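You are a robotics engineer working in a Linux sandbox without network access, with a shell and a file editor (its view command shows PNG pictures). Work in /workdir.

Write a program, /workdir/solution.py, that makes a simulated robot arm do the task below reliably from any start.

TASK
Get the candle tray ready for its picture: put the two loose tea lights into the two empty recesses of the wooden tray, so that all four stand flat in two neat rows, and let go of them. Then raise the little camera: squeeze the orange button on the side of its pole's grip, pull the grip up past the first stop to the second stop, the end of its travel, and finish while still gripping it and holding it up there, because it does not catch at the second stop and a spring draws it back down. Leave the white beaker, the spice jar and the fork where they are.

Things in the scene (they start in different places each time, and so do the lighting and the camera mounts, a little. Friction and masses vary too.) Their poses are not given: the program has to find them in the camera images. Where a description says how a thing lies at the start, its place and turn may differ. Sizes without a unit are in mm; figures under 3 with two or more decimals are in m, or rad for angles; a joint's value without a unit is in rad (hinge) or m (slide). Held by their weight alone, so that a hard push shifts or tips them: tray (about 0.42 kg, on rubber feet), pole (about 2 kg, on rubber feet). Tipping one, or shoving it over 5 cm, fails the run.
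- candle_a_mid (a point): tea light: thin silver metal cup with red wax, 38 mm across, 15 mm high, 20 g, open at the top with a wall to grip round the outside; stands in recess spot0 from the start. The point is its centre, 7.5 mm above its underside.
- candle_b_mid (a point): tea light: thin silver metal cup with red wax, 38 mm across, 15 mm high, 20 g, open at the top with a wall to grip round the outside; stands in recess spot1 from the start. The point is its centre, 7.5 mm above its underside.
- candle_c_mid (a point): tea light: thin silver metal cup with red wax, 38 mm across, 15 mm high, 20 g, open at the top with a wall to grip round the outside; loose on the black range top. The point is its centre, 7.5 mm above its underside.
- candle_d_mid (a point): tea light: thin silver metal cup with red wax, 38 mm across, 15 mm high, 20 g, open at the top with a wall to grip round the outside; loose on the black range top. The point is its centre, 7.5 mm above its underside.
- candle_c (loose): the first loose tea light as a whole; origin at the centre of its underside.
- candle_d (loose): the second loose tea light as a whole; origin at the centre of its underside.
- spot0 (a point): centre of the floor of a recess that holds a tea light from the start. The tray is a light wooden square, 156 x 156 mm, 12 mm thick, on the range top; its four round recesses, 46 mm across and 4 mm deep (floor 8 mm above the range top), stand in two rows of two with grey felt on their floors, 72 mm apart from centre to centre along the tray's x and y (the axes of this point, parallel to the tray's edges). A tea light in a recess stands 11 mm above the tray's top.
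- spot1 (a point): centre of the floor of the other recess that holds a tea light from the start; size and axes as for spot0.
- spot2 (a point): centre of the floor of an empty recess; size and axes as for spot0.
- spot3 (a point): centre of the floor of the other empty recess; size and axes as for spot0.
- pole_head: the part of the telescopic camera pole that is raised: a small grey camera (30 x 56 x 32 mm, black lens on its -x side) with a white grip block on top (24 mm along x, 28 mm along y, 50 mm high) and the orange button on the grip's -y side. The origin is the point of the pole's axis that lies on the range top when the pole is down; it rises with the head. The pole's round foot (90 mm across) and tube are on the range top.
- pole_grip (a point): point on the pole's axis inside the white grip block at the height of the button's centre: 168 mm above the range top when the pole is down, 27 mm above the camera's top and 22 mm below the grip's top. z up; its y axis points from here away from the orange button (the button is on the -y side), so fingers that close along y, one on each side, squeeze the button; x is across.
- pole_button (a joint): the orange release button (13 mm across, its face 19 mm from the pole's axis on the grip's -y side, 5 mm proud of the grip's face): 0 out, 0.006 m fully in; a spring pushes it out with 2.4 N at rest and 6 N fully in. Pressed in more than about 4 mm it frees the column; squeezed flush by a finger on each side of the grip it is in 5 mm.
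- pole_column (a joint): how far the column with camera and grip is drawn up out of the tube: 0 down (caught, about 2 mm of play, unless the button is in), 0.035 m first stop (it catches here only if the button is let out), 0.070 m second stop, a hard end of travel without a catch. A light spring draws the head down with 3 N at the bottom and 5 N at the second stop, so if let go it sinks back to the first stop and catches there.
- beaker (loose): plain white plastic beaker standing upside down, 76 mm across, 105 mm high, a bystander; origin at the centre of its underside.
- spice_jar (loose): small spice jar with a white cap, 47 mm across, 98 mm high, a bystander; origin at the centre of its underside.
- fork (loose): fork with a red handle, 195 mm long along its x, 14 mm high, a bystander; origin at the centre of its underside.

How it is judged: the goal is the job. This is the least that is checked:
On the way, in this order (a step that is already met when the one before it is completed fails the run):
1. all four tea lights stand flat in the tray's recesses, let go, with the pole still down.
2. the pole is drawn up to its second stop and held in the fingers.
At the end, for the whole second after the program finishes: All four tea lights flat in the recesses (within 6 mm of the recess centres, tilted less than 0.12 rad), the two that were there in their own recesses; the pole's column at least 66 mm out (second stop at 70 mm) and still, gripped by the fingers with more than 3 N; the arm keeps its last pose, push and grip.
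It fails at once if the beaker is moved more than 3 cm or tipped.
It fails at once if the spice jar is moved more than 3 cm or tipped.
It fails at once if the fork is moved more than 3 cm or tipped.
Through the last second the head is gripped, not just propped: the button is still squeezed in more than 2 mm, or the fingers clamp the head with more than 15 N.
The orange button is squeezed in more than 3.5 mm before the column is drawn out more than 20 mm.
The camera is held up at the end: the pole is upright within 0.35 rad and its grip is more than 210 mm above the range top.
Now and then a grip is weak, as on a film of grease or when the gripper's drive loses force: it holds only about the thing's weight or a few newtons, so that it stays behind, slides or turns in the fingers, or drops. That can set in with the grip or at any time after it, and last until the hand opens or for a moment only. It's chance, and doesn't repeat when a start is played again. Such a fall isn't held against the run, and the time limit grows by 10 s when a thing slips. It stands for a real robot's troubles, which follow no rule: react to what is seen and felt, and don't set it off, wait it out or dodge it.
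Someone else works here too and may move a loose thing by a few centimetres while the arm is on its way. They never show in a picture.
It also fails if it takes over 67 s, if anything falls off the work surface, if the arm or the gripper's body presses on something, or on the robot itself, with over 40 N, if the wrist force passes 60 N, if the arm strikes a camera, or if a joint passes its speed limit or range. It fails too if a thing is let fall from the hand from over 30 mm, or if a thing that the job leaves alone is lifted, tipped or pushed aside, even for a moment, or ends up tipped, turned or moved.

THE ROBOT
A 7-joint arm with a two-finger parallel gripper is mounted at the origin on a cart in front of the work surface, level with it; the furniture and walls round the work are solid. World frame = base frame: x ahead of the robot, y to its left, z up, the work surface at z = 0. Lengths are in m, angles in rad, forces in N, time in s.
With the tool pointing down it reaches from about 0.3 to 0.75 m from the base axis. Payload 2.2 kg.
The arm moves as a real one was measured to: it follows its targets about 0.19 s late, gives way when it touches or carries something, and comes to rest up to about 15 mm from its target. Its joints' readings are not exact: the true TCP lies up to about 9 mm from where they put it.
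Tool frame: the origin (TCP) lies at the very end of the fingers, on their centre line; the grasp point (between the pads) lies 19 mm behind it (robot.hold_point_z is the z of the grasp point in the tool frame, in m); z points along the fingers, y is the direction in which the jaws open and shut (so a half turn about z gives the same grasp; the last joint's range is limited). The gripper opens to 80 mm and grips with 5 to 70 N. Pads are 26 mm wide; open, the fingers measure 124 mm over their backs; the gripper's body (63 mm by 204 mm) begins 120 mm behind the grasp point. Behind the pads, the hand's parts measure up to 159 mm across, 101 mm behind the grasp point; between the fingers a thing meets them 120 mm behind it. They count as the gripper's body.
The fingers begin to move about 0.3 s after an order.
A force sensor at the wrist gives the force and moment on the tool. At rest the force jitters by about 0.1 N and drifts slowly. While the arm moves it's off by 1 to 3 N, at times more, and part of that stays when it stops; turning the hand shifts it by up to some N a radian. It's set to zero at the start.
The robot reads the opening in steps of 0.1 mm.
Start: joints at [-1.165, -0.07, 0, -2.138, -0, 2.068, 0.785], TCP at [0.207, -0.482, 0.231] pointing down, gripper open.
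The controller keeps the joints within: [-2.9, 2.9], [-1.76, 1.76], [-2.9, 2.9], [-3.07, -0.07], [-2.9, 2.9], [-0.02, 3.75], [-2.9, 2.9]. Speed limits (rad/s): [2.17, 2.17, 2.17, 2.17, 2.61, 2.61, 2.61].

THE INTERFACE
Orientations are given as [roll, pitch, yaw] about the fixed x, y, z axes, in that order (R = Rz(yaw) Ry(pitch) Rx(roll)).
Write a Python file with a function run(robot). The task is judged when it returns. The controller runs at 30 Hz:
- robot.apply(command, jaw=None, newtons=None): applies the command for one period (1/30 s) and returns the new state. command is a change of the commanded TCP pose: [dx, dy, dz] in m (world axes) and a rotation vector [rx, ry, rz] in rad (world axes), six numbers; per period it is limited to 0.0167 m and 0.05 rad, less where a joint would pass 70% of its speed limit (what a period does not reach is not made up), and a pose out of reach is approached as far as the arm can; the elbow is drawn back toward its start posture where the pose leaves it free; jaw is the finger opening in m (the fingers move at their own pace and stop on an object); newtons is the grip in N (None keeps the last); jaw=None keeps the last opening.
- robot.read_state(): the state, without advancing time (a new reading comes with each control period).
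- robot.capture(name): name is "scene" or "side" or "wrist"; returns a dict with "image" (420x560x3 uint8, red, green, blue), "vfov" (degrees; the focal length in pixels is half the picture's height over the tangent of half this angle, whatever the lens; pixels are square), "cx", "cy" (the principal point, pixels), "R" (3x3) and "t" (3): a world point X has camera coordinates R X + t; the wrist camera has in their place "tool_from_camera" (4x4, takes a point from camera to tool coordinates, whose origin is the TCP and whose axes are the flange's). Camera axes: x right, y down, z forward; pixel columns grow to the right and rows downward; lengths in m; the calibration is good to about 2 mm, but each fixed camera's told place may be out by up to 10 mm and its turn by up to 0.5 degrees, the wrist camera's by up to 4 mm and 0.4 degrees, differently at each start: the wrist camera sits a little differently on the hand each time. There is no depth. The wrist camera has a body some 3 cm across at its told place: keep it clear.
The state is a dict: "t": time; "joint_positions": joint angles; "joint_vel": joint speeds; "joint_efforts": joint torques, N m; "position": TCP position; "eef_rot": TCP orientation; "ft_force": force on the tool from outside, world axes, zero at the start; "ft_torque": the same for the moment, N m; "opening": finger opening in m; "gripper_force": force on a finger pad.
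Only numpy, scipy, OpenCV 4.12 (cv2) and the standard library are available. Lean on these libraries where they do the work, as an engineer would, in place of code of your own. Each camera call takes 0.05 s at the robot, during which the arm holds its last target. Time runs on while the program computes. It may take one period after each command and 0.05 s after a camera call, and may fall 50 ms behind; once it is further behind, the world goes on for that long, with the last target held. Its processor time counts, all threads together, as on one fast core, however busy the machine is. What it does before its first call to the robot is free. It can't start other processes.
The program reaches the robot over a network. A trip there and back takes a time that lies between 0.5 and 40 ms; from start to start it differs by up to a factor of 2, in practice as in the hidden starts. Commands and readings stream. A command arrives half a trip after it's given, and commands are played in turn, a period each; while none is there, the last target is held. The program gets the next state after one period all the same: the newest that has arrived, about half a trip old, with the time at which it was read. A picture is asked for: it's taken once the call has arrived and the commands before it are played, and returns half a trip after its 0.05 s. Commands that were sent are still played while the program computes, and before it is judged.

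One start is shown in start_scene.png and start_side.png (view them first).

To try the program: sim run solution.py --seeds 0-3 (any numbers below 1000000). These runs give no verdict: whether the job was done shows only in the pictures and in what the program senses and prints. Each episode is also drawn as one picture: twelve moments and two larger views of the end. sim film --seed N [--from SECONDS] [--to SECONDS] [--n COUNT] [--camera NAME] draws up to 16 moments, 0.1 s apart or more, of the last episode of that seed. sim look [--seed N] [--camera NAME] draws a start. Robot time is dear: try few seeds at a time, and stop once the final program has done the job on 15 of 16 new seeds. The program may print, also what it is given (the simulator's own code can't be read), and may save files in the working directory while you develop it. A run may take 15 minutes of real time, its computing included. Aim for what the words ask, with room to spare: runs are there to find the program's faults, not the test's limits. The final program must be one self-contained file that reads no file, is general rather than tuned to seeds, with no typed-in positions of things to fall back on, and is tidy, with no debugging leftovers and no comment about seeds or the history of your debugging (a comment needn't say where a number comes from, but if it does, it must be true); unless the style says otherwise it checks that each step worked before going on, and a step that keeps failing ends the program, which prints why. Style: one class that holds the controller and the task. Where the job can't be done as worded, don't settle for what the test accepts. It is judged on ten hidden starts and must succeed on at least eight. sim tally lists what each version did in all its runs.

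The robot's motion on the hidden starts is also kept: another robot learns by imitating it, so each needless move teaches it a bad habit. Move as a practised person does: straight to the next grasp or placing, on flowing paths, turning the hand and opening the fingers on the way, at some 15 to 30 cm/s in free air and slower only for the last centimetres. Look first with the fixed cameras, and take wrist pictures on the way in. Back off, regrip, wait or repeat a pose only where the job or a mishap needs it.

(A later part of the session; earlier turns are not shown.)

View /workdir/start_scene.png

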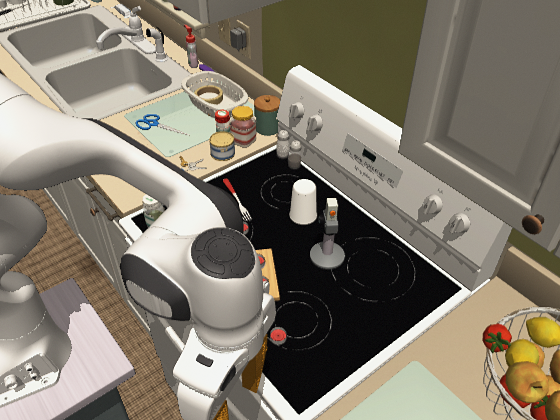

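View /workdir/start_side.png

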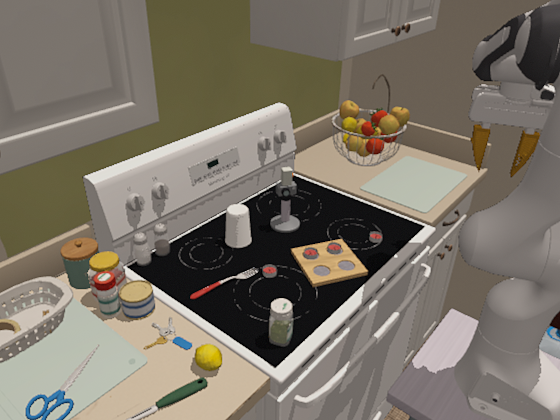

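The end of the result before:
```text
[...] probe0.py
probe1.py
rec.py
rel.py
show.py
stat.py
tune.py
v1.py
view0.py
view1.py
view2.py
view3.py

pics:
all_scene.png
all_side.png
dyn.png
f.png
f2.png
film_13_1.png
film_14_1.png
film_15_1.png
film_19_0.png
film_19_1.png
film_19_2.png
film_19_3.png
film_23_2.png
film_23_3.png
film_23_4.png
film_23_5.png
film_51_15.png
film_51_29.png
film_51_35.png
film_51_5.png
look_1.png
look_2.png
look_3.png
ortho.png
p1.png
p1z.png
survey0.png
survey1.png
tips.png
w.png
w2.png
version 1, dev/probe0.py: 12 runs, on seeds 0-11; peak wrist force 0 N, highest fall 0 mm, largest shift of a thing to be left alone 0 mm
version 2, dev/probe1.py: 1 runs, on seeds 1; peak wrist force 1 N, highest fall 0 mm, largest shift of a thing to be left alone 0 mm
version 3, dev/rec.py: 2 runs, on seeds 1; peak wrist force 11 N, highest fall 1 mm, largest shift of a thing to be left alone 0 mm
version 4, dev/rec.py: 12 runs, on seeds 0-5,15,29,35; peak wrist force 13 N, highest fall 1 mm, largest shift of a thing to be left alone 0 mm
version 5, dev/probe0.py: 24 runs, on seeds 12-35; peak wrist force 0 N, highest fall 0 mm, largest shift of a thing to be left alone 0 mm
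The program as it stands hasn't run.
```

```bash
cd /workdir && cat /tmp/o; python3 dev/stat.py; python3 dev/show.py b3d117bd; sed -n 732,754p solution.py
```

View /workdir/pics/film_51_29.png

```text
seed 5: ran (23.48 s, 0.32 s of it while the program computed)
  peaks (forces smoothed over 0.04 s; joint_speed as a share of its limit): {'wrist_N': 11.61, 'joint_speed': 0.42}
  printed:
    Done: four tea lights in the tray, camera held at the second stop.
    key fbf67cda t 22.1667
seed 15: ran (23.56 s, 0.28 s of it while the program computed)
  peaks (forces smoothed over 0.04 s; joint_speed as a share of its limit): {'wrist_N': 12.99, 'joint_speed': 0.51}
  printed:
    Trying again: the tea light is not flat in its recess
    Done: four tea lights in the tray, camera held at the second stop.
    key 6a50a42a t 22.2333
seed 29: ran (25.61 s, 0.33 s of it while the program computed)
  peaks (forces smoothed over 0.04 s; joint_speed as a share of its limit): {'wrist_N': 11.97, 'joint_speed': 0.46}
  printed:
    Trying again: the tea light slipped out of the fingers
    Done: four tea lights in the tray, camera held at the second stop.
    key b3d117bd t 24.2833
seed 35: ran (20.92 s, 0.32 s of it while the program computed)
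  peaks (forces smoothed over 0.04 s; joint_speed as a share of its limit): {'wrist_N': 12.97, 'joint_speed': 0.53}; upsets: ['candle_c was moved 22 mm at 5.6 s']
  printed:
    Done: four tea lights in the tray, camera held at the second stop.
    key 53023012 t 19.6
seed 5 drawn, picture: /workdir/pics/film_51_5.png
seed 15 drawn, picture: /workdir/pics/film_51_15.png
seed 29 drawn, picture: /workdir/pics/film_51_29.png
seed 35 drawn, picture: /workdir/pics/film_51_35.png
4 run
== seed 5 fbf67cda T 22.2
 pick   4.5s len 0.58 top 0.23 yaw  -67>  73>  73 seen ++++   stall 0.10 lift-dev  0.0 miss [ 0.2 -0.  -0. ] bias r-0.5 t-0.4 z 0.1 Fz  0.0 z [3.8 3.5] wax [] drift 5 
 place  2.7s len 0.40 top 0.10 yaw   73>  73>  73 seen ++++   stall 0.10 lift-dev  0.5 miss [0.8 0.7 0. ] bias r-0.5 t-0.3 z 0.2 Fz  0.6 z [3.9 3.7] wax [4.9 4.1] drift 3 
      seated off 2.1 mm
 pick   2.6s len 0.28 top 0.12 yaw   73> 138> 138 seen ++++   stall 0.13 lift-dev  1.1 miss [0.5 0.5 0.5] bias r-0.4 t 0.0 z 0.3 Fz  0.9 z [3.6 2.9] wax [] drift 2 
 place  2.4s len 0.31 top 0.10 yaw  138> 133> 133 seen ++++   stall 0.13 lift-dev  0.6 miss [1.4 1.8 0.3] bias r 0.4 t 0.8 z 0.5 Fz  0.2 z [4.6 3.8] wax [7.1 6. ] drift 7 
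      seated off 2.0 mm
 pole   4.7s len 0.54 top 0.24 yaw  133> -50> -56 seen -+++   stall 0.13 lift-dev  1.3 miss [ 1.  -0.7  0.7] bias r-0.3 t 1.4 z 0.5 Fz  0.9 z [3.8 3.5] wax [] drift 1 
      pull 2.1s width 26.1 rise 70.5 slide 7.5 end 10.4 max 13.2 Fxy [ 1.6 -0.8] [ 0.9 -0.5] 
== seed 15 6a50a42a T 22.2
 pick   3.7s len 0.49 top 0.23 yaw  -67> -67> -67 seen -+++   stall 0.10 lift-dev  0.0 miss [0.4 0.2 0.3] bias r 0.5 t-0.7 z-0.2 Fz  1.0 z [1.9 2.9] wax [] drift 1 
 place  2.6s len 0.36 top 0.09 yaw  -67> -62> -62 seen -+++   stall 0.10 lift-dev  0.7 miss [ 0.7 -0.4  0.2] bias r 0.5 t-0.7 z 0.2 Fz  3.6 z [2.5 2.8] wax [4.2 2.8] drift 2 
      seated off 0.8 mm
 pick   2.8s len 0.37 top 0.12 yaw  -62> -72> -72 seen -+++   stall 0.13 lift-dev  1.0 miss [0.2 1.  0.5] bias r 0.8 t-0.4 z 0.1 Fz  0.8 z [2.5 1.9] wax [] drift 2 
 place  2.3s len 0.27 top 0.10 yaw  -72> -72> -72 seen -+++   stall 0.13 lift-dev  0.9 miss [ 0.4  2.4 -0.1] bias r 1.0 t 1.1 z 0.4 Fz  1.2 z [3.1 2.4] wax [5.9 5.4] drift 2 
 pick   0.2s len 0.00 top 0.02 yaw  -72> -72> -72 seen +      stall 0.03 lift-dev  0.0 miss [-1.5  0.7  0.8] bias r 1.1 t 1.9 z 0.4 Fz -0.1 z [12.4] wax [15.] drift 0 
 place  0.2s len 0.00 top 0.02 yaw  -72> -72> -72 seen +      stall 0.03 lift-dev  0.0 miss [-0.8  1.1 -0. ] bias r 0.7 t 2.4 z 0.7 Fz  0.4 z [4.3] wax [-2.3] drift 0 
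      seated off 0.6 mm
 pole   3.4s len 0.49 top 0.27 yaw  -72> -70> -70 seen -+++   stall 0.17 lift-dev  0.3 miss [ 0.5 -0.7  0.6] bias r 0.4 t 2.3 z 0.4 Fz  1.2 z [6.4 3.8] wax [] drift 1 
      pull 2.1s width 26.1 rise 70.7 slide 8.4 end 12.5 max 14.7 Fxy [ 1.8 -0.2] [ 1.7 -0.3] 
== seed 29 b3d117bd T 24.3
 pick   3.5s len 0.45 top 0.23 yaw  -67> -52> -37 seen ++++   stall 0.13 lift-dev  0.0 miss [-0.1 -0.4  0.1] bias r 0.1 t-0.5 z-0.0 Fz  1.2 z [3.1 2.2] wax [] drift 1 
 place  3.0s len 0.46 top 0.11 yaw  -37> -37> -37 seen +-++   stall 0.10 lift-dev  1.1 miss [1.4 0.7 0.2] bias r-0.2 t-0.8 z 0.1 Fz  1.2 z [3.5 3.1] wax [ 1.3 -0.4] drift 3 
      seated off 2.1 mm
 pick   2.9s len 0.29 top 0.12 yaw  -37>  48>  48 seen -+++   stall 0.13 lift-dev  1.3 miss [0.6 0.7 0.7] bias r-0.2 t-0.0 z 0.0 Fz  1.1 z [2.  1.9] wax [] drift 0 
 pick   0.5s len 0.33 top 0.10 yaw   48>  43>  48 seen        stall 0.00 lift-dev  1.2 miss [-2.6  1.6 -5.5] bias r 0.1 t 0.2 z 0.3 Fz  2.9 z [] wax [] drift -1 the tea light slipped out of the fingers
 pick   1.9s len 0.16 top 0.12 yaw   48>  43>  43 seen +++    stall 0.17 lift-dev  6.3 miss [0.7 0.2 1.1] bias r-0.4 t 0.8 z-0.1 Fz  0.2 z [1.5 2.2] wax [] drift 1 
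 place  2.5s len 0.32 top 0.10 yaw   43>  43>  43 seen ++++   stall 0.13 lift-dev  1.0 miss [0.5 0.8 0.2] bias r-0.5 t 1.1 z 0.3 Fz  2.7 z [1.5 2.9] wax [4.2 1.7] drift 3 
      seated off 1.4 mm
 pole   3.5s len 0.45 top 0.26 yaw   43> -40> -73 seen -+++   stall 0.17 lift-dev  0.3 miss [ 0.9 -0.2 -0. ] bias r-0.4 t 0.9 z 0.5 Fz  0.4 z [5.2 3.2] wax [] drift 3 
      pull 2.1s width 26.1 rise 70.5 slide 7.9 end 10.5 max 12.2 Fxy [ 2.2 -0.6] [ 1.4 -0.6] 
== seed 35 53023012 T 19.6
 pick   3.5s len 0.48 top 0.23 yaw  -67> -67> -67 seen ++++   stall 0.13 lift-dev  0.0 miss [0.8 0.  0.5] bias r 0.3 t-0.7 z 0.2 Fz  1.0 z [4.6 4. ] wax [] drift 3 
 place  2.3s len 0.25 top 0.09 yaw  -67> -67> -67 seen -+-+   stall 0.10 lift-dev  0.9 miss [-0.4 -0.1 -1.7] bias r 0.9 t-0.9 z 0.3 Fz 10.8 z [0.4 2.4] wax [ 1.4 -0.8] drift 1 
      seated off 0.6 mm
 pick   2.8s len 0.42 top 0.11 yaw  -67> -67> -67 seen ++++   stall 0.13 lift-dev  0.7 miss [0.7 1.1 0.4] bias r 1.1 t-0.8 z 0.4 Fz  1.6 z [2.9 3.3] wax [] drift 3 
 place  2.5s len 0.34 top 0.10 yaw  -67> -67> -67 seen -+++   stall 0.13 lift-dev  0.3 miss [ 0.5  0.4 -0.1] bias r 1.1 t 1.0 z 0.8 Fz  0.1 z [4.9 4.9] wax [3.  1.7] drift 1 
      seated off 0.8 mm
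 pole   3.0s len 0.46 top 0.24 yaw  -67> -60> -66 seen -+++   stall 0.13 lift-dev  1.2 miss [ 0.4  0.4 -0. ] bias r 0.6 t 2.1 z 0.6 Fz -0.1 z [5.2 4.7] wax [] drift 1 
      pull 2.1s width 26.3 rise 70.7 slide 7.9 end 12.3 max 12.5 Fxy [ 1.7 -0.1] [ 1.4 -0.8] 
 0.00- 0.00 pic 2 survey        [ 206.9 -481.5  229.8] None 
 0.00- 0.00 pic 2 plan_path     [ 206.9 -481.5  229.8] len 0.45 top 0.23 end [ 395.5 -201.1    5.5  -51.8] 
 1.89- 1.89 pic 3 track_tray    [ 349.5 -268.7  156.3] False 
 1.89- 1.89 pic 3 track_pole    [ 349.5 -268.7  156.3] False 
 1.89- 1.89 pic 3 track_candle  [ 349.5 -268.7  156.3] True [ 411.3 -231.     0.     0. ]
 2.42- 2.42 pic 5 track_tray    [ 395.9 -229.6   98.6] False 
 2.42- 2.42 pic 5 track_pole    [ 395.9 -229.6   98.6] False 
 2.42- 2.42 pic 5 track_candle  [ 395.9 -229.6   98.6] True [ 412.5 -231.3    2.7    0. ]
 2.63- 2.63 pic 6 track_tray    [ 405.7 -225.3   65.6] False 
 2.63- 2.63 pic 6 track_pole    [ 405.7 -225.3   65.6] False 
 2.63- 2.63 pic 6 track_candle  [ 405.7 -225.3   65.6] True [ 411.6 -230.6    3.1    0. ]
 3.02- 3.02 pic 7 track_tray    [ 412.3 -228.5   37.1] False 
 3.02- 3.02 pic 7 track_pole    [ 412.3 -228.5   37.1] False 
 3.02- 3.02 pic 7 track_candle  [ 412.3 -228.5   37.1] True [ 411.1 -229.7    2.2    0. ]
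 0.00- 3.55 pic 7 approach      [ 411.6 -229.4   10.6] None 
 3.55- 4.22 pic 7 close_hand    [ 411.  -229.6    7.4] 34.471999999999994 
 0.00- 4.22 pic 7 pick          [ 411.  -229.6    7.4] None 
 4.22- 4.22 pic 7 plan_path     [ 411.  -229.6    7.4] len 0.46 top 0.11 end [523.5  34.2  13.2 -36.8] 
 5.57- 5.57 pic 8 fit_wax       [410.  -45.3 113.5] [402.5 -56.  109.    0. ] 
 5.57- 5.57 pic 8 held_candle   [410.  -45.3 113.5] [-1.1  0.   5.2] 
 5.57- 5.57 pic 8 track_tray    [410.  -45.3 113.5] True [572.6 -26.3   6.1  78.7]
 5.97- 5.97 pic 9 fit_wax       [490.2   3.2 101.5] [476.7  -1.   99.4   0. ] 
 5.97- 5.97 pic 9 held_candle   [490.2   3.2 101.5] [-1.   0.1  5.2] 
 5.97- 5.97 pic 9 track_tray    [490.2   3.2 101.5] False 
 6.29- 6.29 pic10 fit_wax       [534.7  17.3  74. ] [530.1  17.   75.3   0. ] 
 6.29- 6.29 pic10 held_candle   [534.7  17.3  74. ] [-0.9  0.1  5.2] 
 6.29- 6.29 pic10 track_tray    [534.7  17.3  74. ] True [571.5 -27.5   3.5  78.9]
 6.67- 6.67 pic11 fit_wax       [544.2  15.7  44.2] [543.4  16.5  43.8   0. ] 
 6.67- 6.67 pic11 held_candle   [544.2  15.7  44.2] [-0.9  0.1  5.2] 
 6.67- 6.67 pic11 track_tray    [544.2  15.7  44.2] True [569.9 -26.9   3.1  79. ]
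 4.22- 7.17 pic11 approach      [541.7  15.   19.2] None 
 7.17- 7.67 pic11 open_hand     [540.9  13.7  16. ] None 
 7.75- 7.75 pic12 track_tray    [540.9  13.1  16. ] True [569.5 -26.1   4.5  79.1]
 7.75- 7.75 pic12 fit_wax       [540.9  13.1  16. ] [540.6  14.   12.5   0. ] 
 7.75- 7.75 pic12 track_candle  [540.9  13.1  16. ] True [540.6  14.   12.5   0. ]
 4.22- 7.75 pic12 place         [540.9  13.1  16. ] None 
 7.75- 7.75 pic12 plan_path     [540.9  13.1  16. ] len 0.29 top 0.12 end [492.5 134.5  11.6  48.2] 
 8.50- 8.50 pic13 track_pole    [536.5  31.3  92.3] False 
 8.50- 8.50 pic13 track_candle  [536.5  31.3  92.3] False 
 9.42- 9.42 pic14 track_pole    [501.  117.9 117.9] False 
 9.42- 9.42 pic14 track_candle  [501.  117.9 117.9] True [489.8 136.5   4.3   0. ]
 9.86- 9.86 pic15 track_pole    [491.4 134.3  61.2] False 
 9.86- 9.86 pic15 track_candle  [491.4 134.3  61.2] True [489.8 136.1   2.    0. ]
10.11-10.11 pic16 track_pole    [489.9 135.9  35.2] False 
10.11-10.11 pic16 track_candle  [489.9 135.9  35.2] True [489.5 136.4   1.9   0. ]
 7.75-10.68 pic16 approach      [489.8 136.    9.7] None 
10.68-11.34 pic16 close_hand    [488.9 135.4   6.6] 34.74999999999999 
 7.75-11.34 pic16 pick          [488.9 135.4   6.6] None 
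11.34-11.34 pic16 plan_path     [488.9 135.4   6.6] len 0.33 top 0.10 end [527.4 -54.6  17.2  43.2] 
11.34-11.81 pic16 approach      [490.  134.9  29.7] the tea light slipped out of the fingers 
11.34-11.81 pic16 place         [490.  134.9  29.7] the tea light slipped out of the fingers 
12.22-12.22 pic17 track_tray    [505.  121.4  77. ] True [569.6 -25.5   6.2  78.7]
12.22-12.22 pic17 track_candle  [505.  121.4  77. ] True [490.6 134.9   4.    0. ]
11.81-12.22 pic17 search_for_candles [505.  121.4  77. ] None 
12.22-12.22 pic17 plan_path     [505.  121.4  77. ] len 0.16 top 0.12 end [490.6 134.9   9.5  42.8] 
12.77-12.77 pic18 track_pole    [497.1 126.9 103.4] False 
12.77-12.77 pic18 track_candle  [497.1 126.9 103.4] True [490.7 134.9   4.9   0. ]
13.31-13.31 pic19 track_pole    [489.5 134.4  59.8] False 
13.31-13.31 pic19 track_candle  [489.5 134.4  59.8] True [490.3 135.    1.5   0. ]
13.53-13.53 pic20 track_pole    [488.9 134.1  35.6] False 
13.53-13.53 pic20 track_candle  [488.9 134.1  35.6] True [490.  135.5   2.2   0. ]
12.22-14.12 pic20 approach      [489.9 135.4   9.6] None 
14.12-14.79 pic20 close_hand    [489.5 135.4   6.8] 33.63799999999999 
12.22-14.79 pic20 pick          [489.5 135.4   6.8] None 
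14.79-14.79 pic20 plan_path     [489.5 135.4   6.8] len 0.32 top 0.10 end [527.3 -53.7  18.8  42.8] 
15.51-15.51 pic21 fit_wax       [509.5 117.1  77.8] [503.7 123.4  66.2   0. ] 
15.51-15.51 pic21 held_candle   [509.5 117.1  77.8] [-0.2 -0.   4.6] 
15.51-15.51 pic21 track_tray    [509.5 117.1  77.8] True [573.2 -27.9  11.4  79.2]
16.02-16.02 pic22 fit_wax       [546.4   5.7 101.7] [546.1  21.   98.    0. ] 
16.02-16.02 pic22 held_candle   [546.4   5.7 101.7] [-0.2 -0.   4.6] 
16.02-16.02 pic22 track_tray    [546.4   5.7 101.7] True [570.7 -29.3   5.6  79. ]
16.47-16.47 pic23 fit_wax       [530.8 -55.   73.7] [532.9 -52.4  77.9   0. ] 
16.47-16.47 pic23 held_candle   [530.8 -55.   73.7] [-0.2 -0.   4.6] 
16.47-16.47 pic23 track_tray    [530.8 -55.   73.7] True [569.7 -29.5   1.5  79. ]
16.75-16.75 pic24 fit_wax       [528.5 -58.1  43.4] [528.9 -57.5  45.1   0. ] 
16.75-16.75 pic24 held_candle   [528.5 -58.1  43.4] [-0.2  0.   4.6] 
16.75-16.75 pic24 track_tray    [528.5 -58.1  43.4] True [570.2 -28.6   2.9  79. ]
14.79-17.28 pic24 approach      [527.9 -57.9  17.7] None 
17.28-17.78 pic24 open_hand     [527.6 -57.4  15.4] None 
17.86-17.86 pic25 track_tray    [527.8 -56.9  15.5] True [569.8 -27.9   4.1  78.9]
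17.86-17.86 pic25 fit_wax       [527.8 -56.9  15.5] [528.6 -57.2  13.8   0. ] 
17.86-17.86 pic25 track_candle  [527.8 -56.9  15.5] True [528.  -57.6  12.1   0. ]
14.79-17.86 pic25 place         [527.8 -56.9  15.5] None 
17.86-17.86 pic25 plan_path     [527.8 -56.9  15.5] len 0.45 top 0.26 end [ 532.6 -238.3  157.1  -40. ] 
18.71-18.71 pic26 track_pole    [531.  -57.8 142.5] False 
19.82-19.82 pic27 track_pole    [ 531.4 -201.   256.1] True [ 532.2 -255.5    8.3  285.1]
20.37-20.37 pic28 track_pole    [ 531.5 -250.1  219.3] True [ 532.4 -252.8    5.2  286.3]
20.88-20.88 pic29 track_pole    [ 531.1 -252.9  181. ] True [ 532.  -252.1    3.2  287.1]
17.86-21.38 pic29 approach      [ 531.2 -252.6  156.6] None 
21.38-22.18 pic29 close_hand    [ 532.2 -251.5  154.5] 26.131999999999998 
17.86-22.18 pic29 grasp_pole    [ 532.2 -251.5  154.5] None 
22.18-24.28 pic29 pull_pole     [ 531.6 -251.8  225. ] None 
        """Map the range top from the fixed cameras and find where the wrist camera really sits."""
        side, scene = self.fixed_view("side"), self.fixed_view("scene")
        self.side_camera = side.centre
        self.calibrate_wrist_camera()
        dark = cv2.morphologyEx((self.feature(side, "grey") < 105).astype(np.uint8), cv2.MORPH_OPEN, np.ones((5, 5)))
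        floor = self.grid([0, 0, 0], 0.9, 0.006, [0])
        floor = floor[(floor[:, 0] > 0) & (abs(np.linalg.norm(floor[:, :2], axis=1) - 0.58) < 0.32)]
        pixels = np.round(self.project(side, floor[:, :3])).astype(int)
        inside = (pixels >= 0).all(axis=1) & (pixels < dark.shape[::-1]).all(axis=1)
        floor, labels = floor[inside], cv2.connectedComponents(dark)[1][pixels[inside, 1], pixels[inside, 0]]
        if not labels.any():
            raise RuntimeError("the side camera does not show the black range top")
        black = floor[labels == np.bincount(labels[labels > 0]).argmax(), :2]
        self.range_top = cv2.boxPoints(cv2.minAreaRect(black.astype(np.float32)))
        places = np.array([p for p in floor if self.on_range_top(p, 0.015)])
        places[:, 3] = np.arctan2(*(side.centre[:2] - places[:, :2]).T[::-1])

        wooden = places[self.sample(side, "wood", self.project(side, places[None, :, :3]))[0] > 0.5]
        if not len(wooden):
            raise RuntimeError("the side camera does not show the tray")
        pose, _ = self.match_tray(side, np.median(wooden, axis=0), 0.04, np.radians(np.arange(0, 90, 5)))
        pose, _ = self.match_tray(side, pose, 0.004, pose[3] + np.radians(np.arange(-4, 5)))
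        self.tray = self.add_thing("tray", pose)
```

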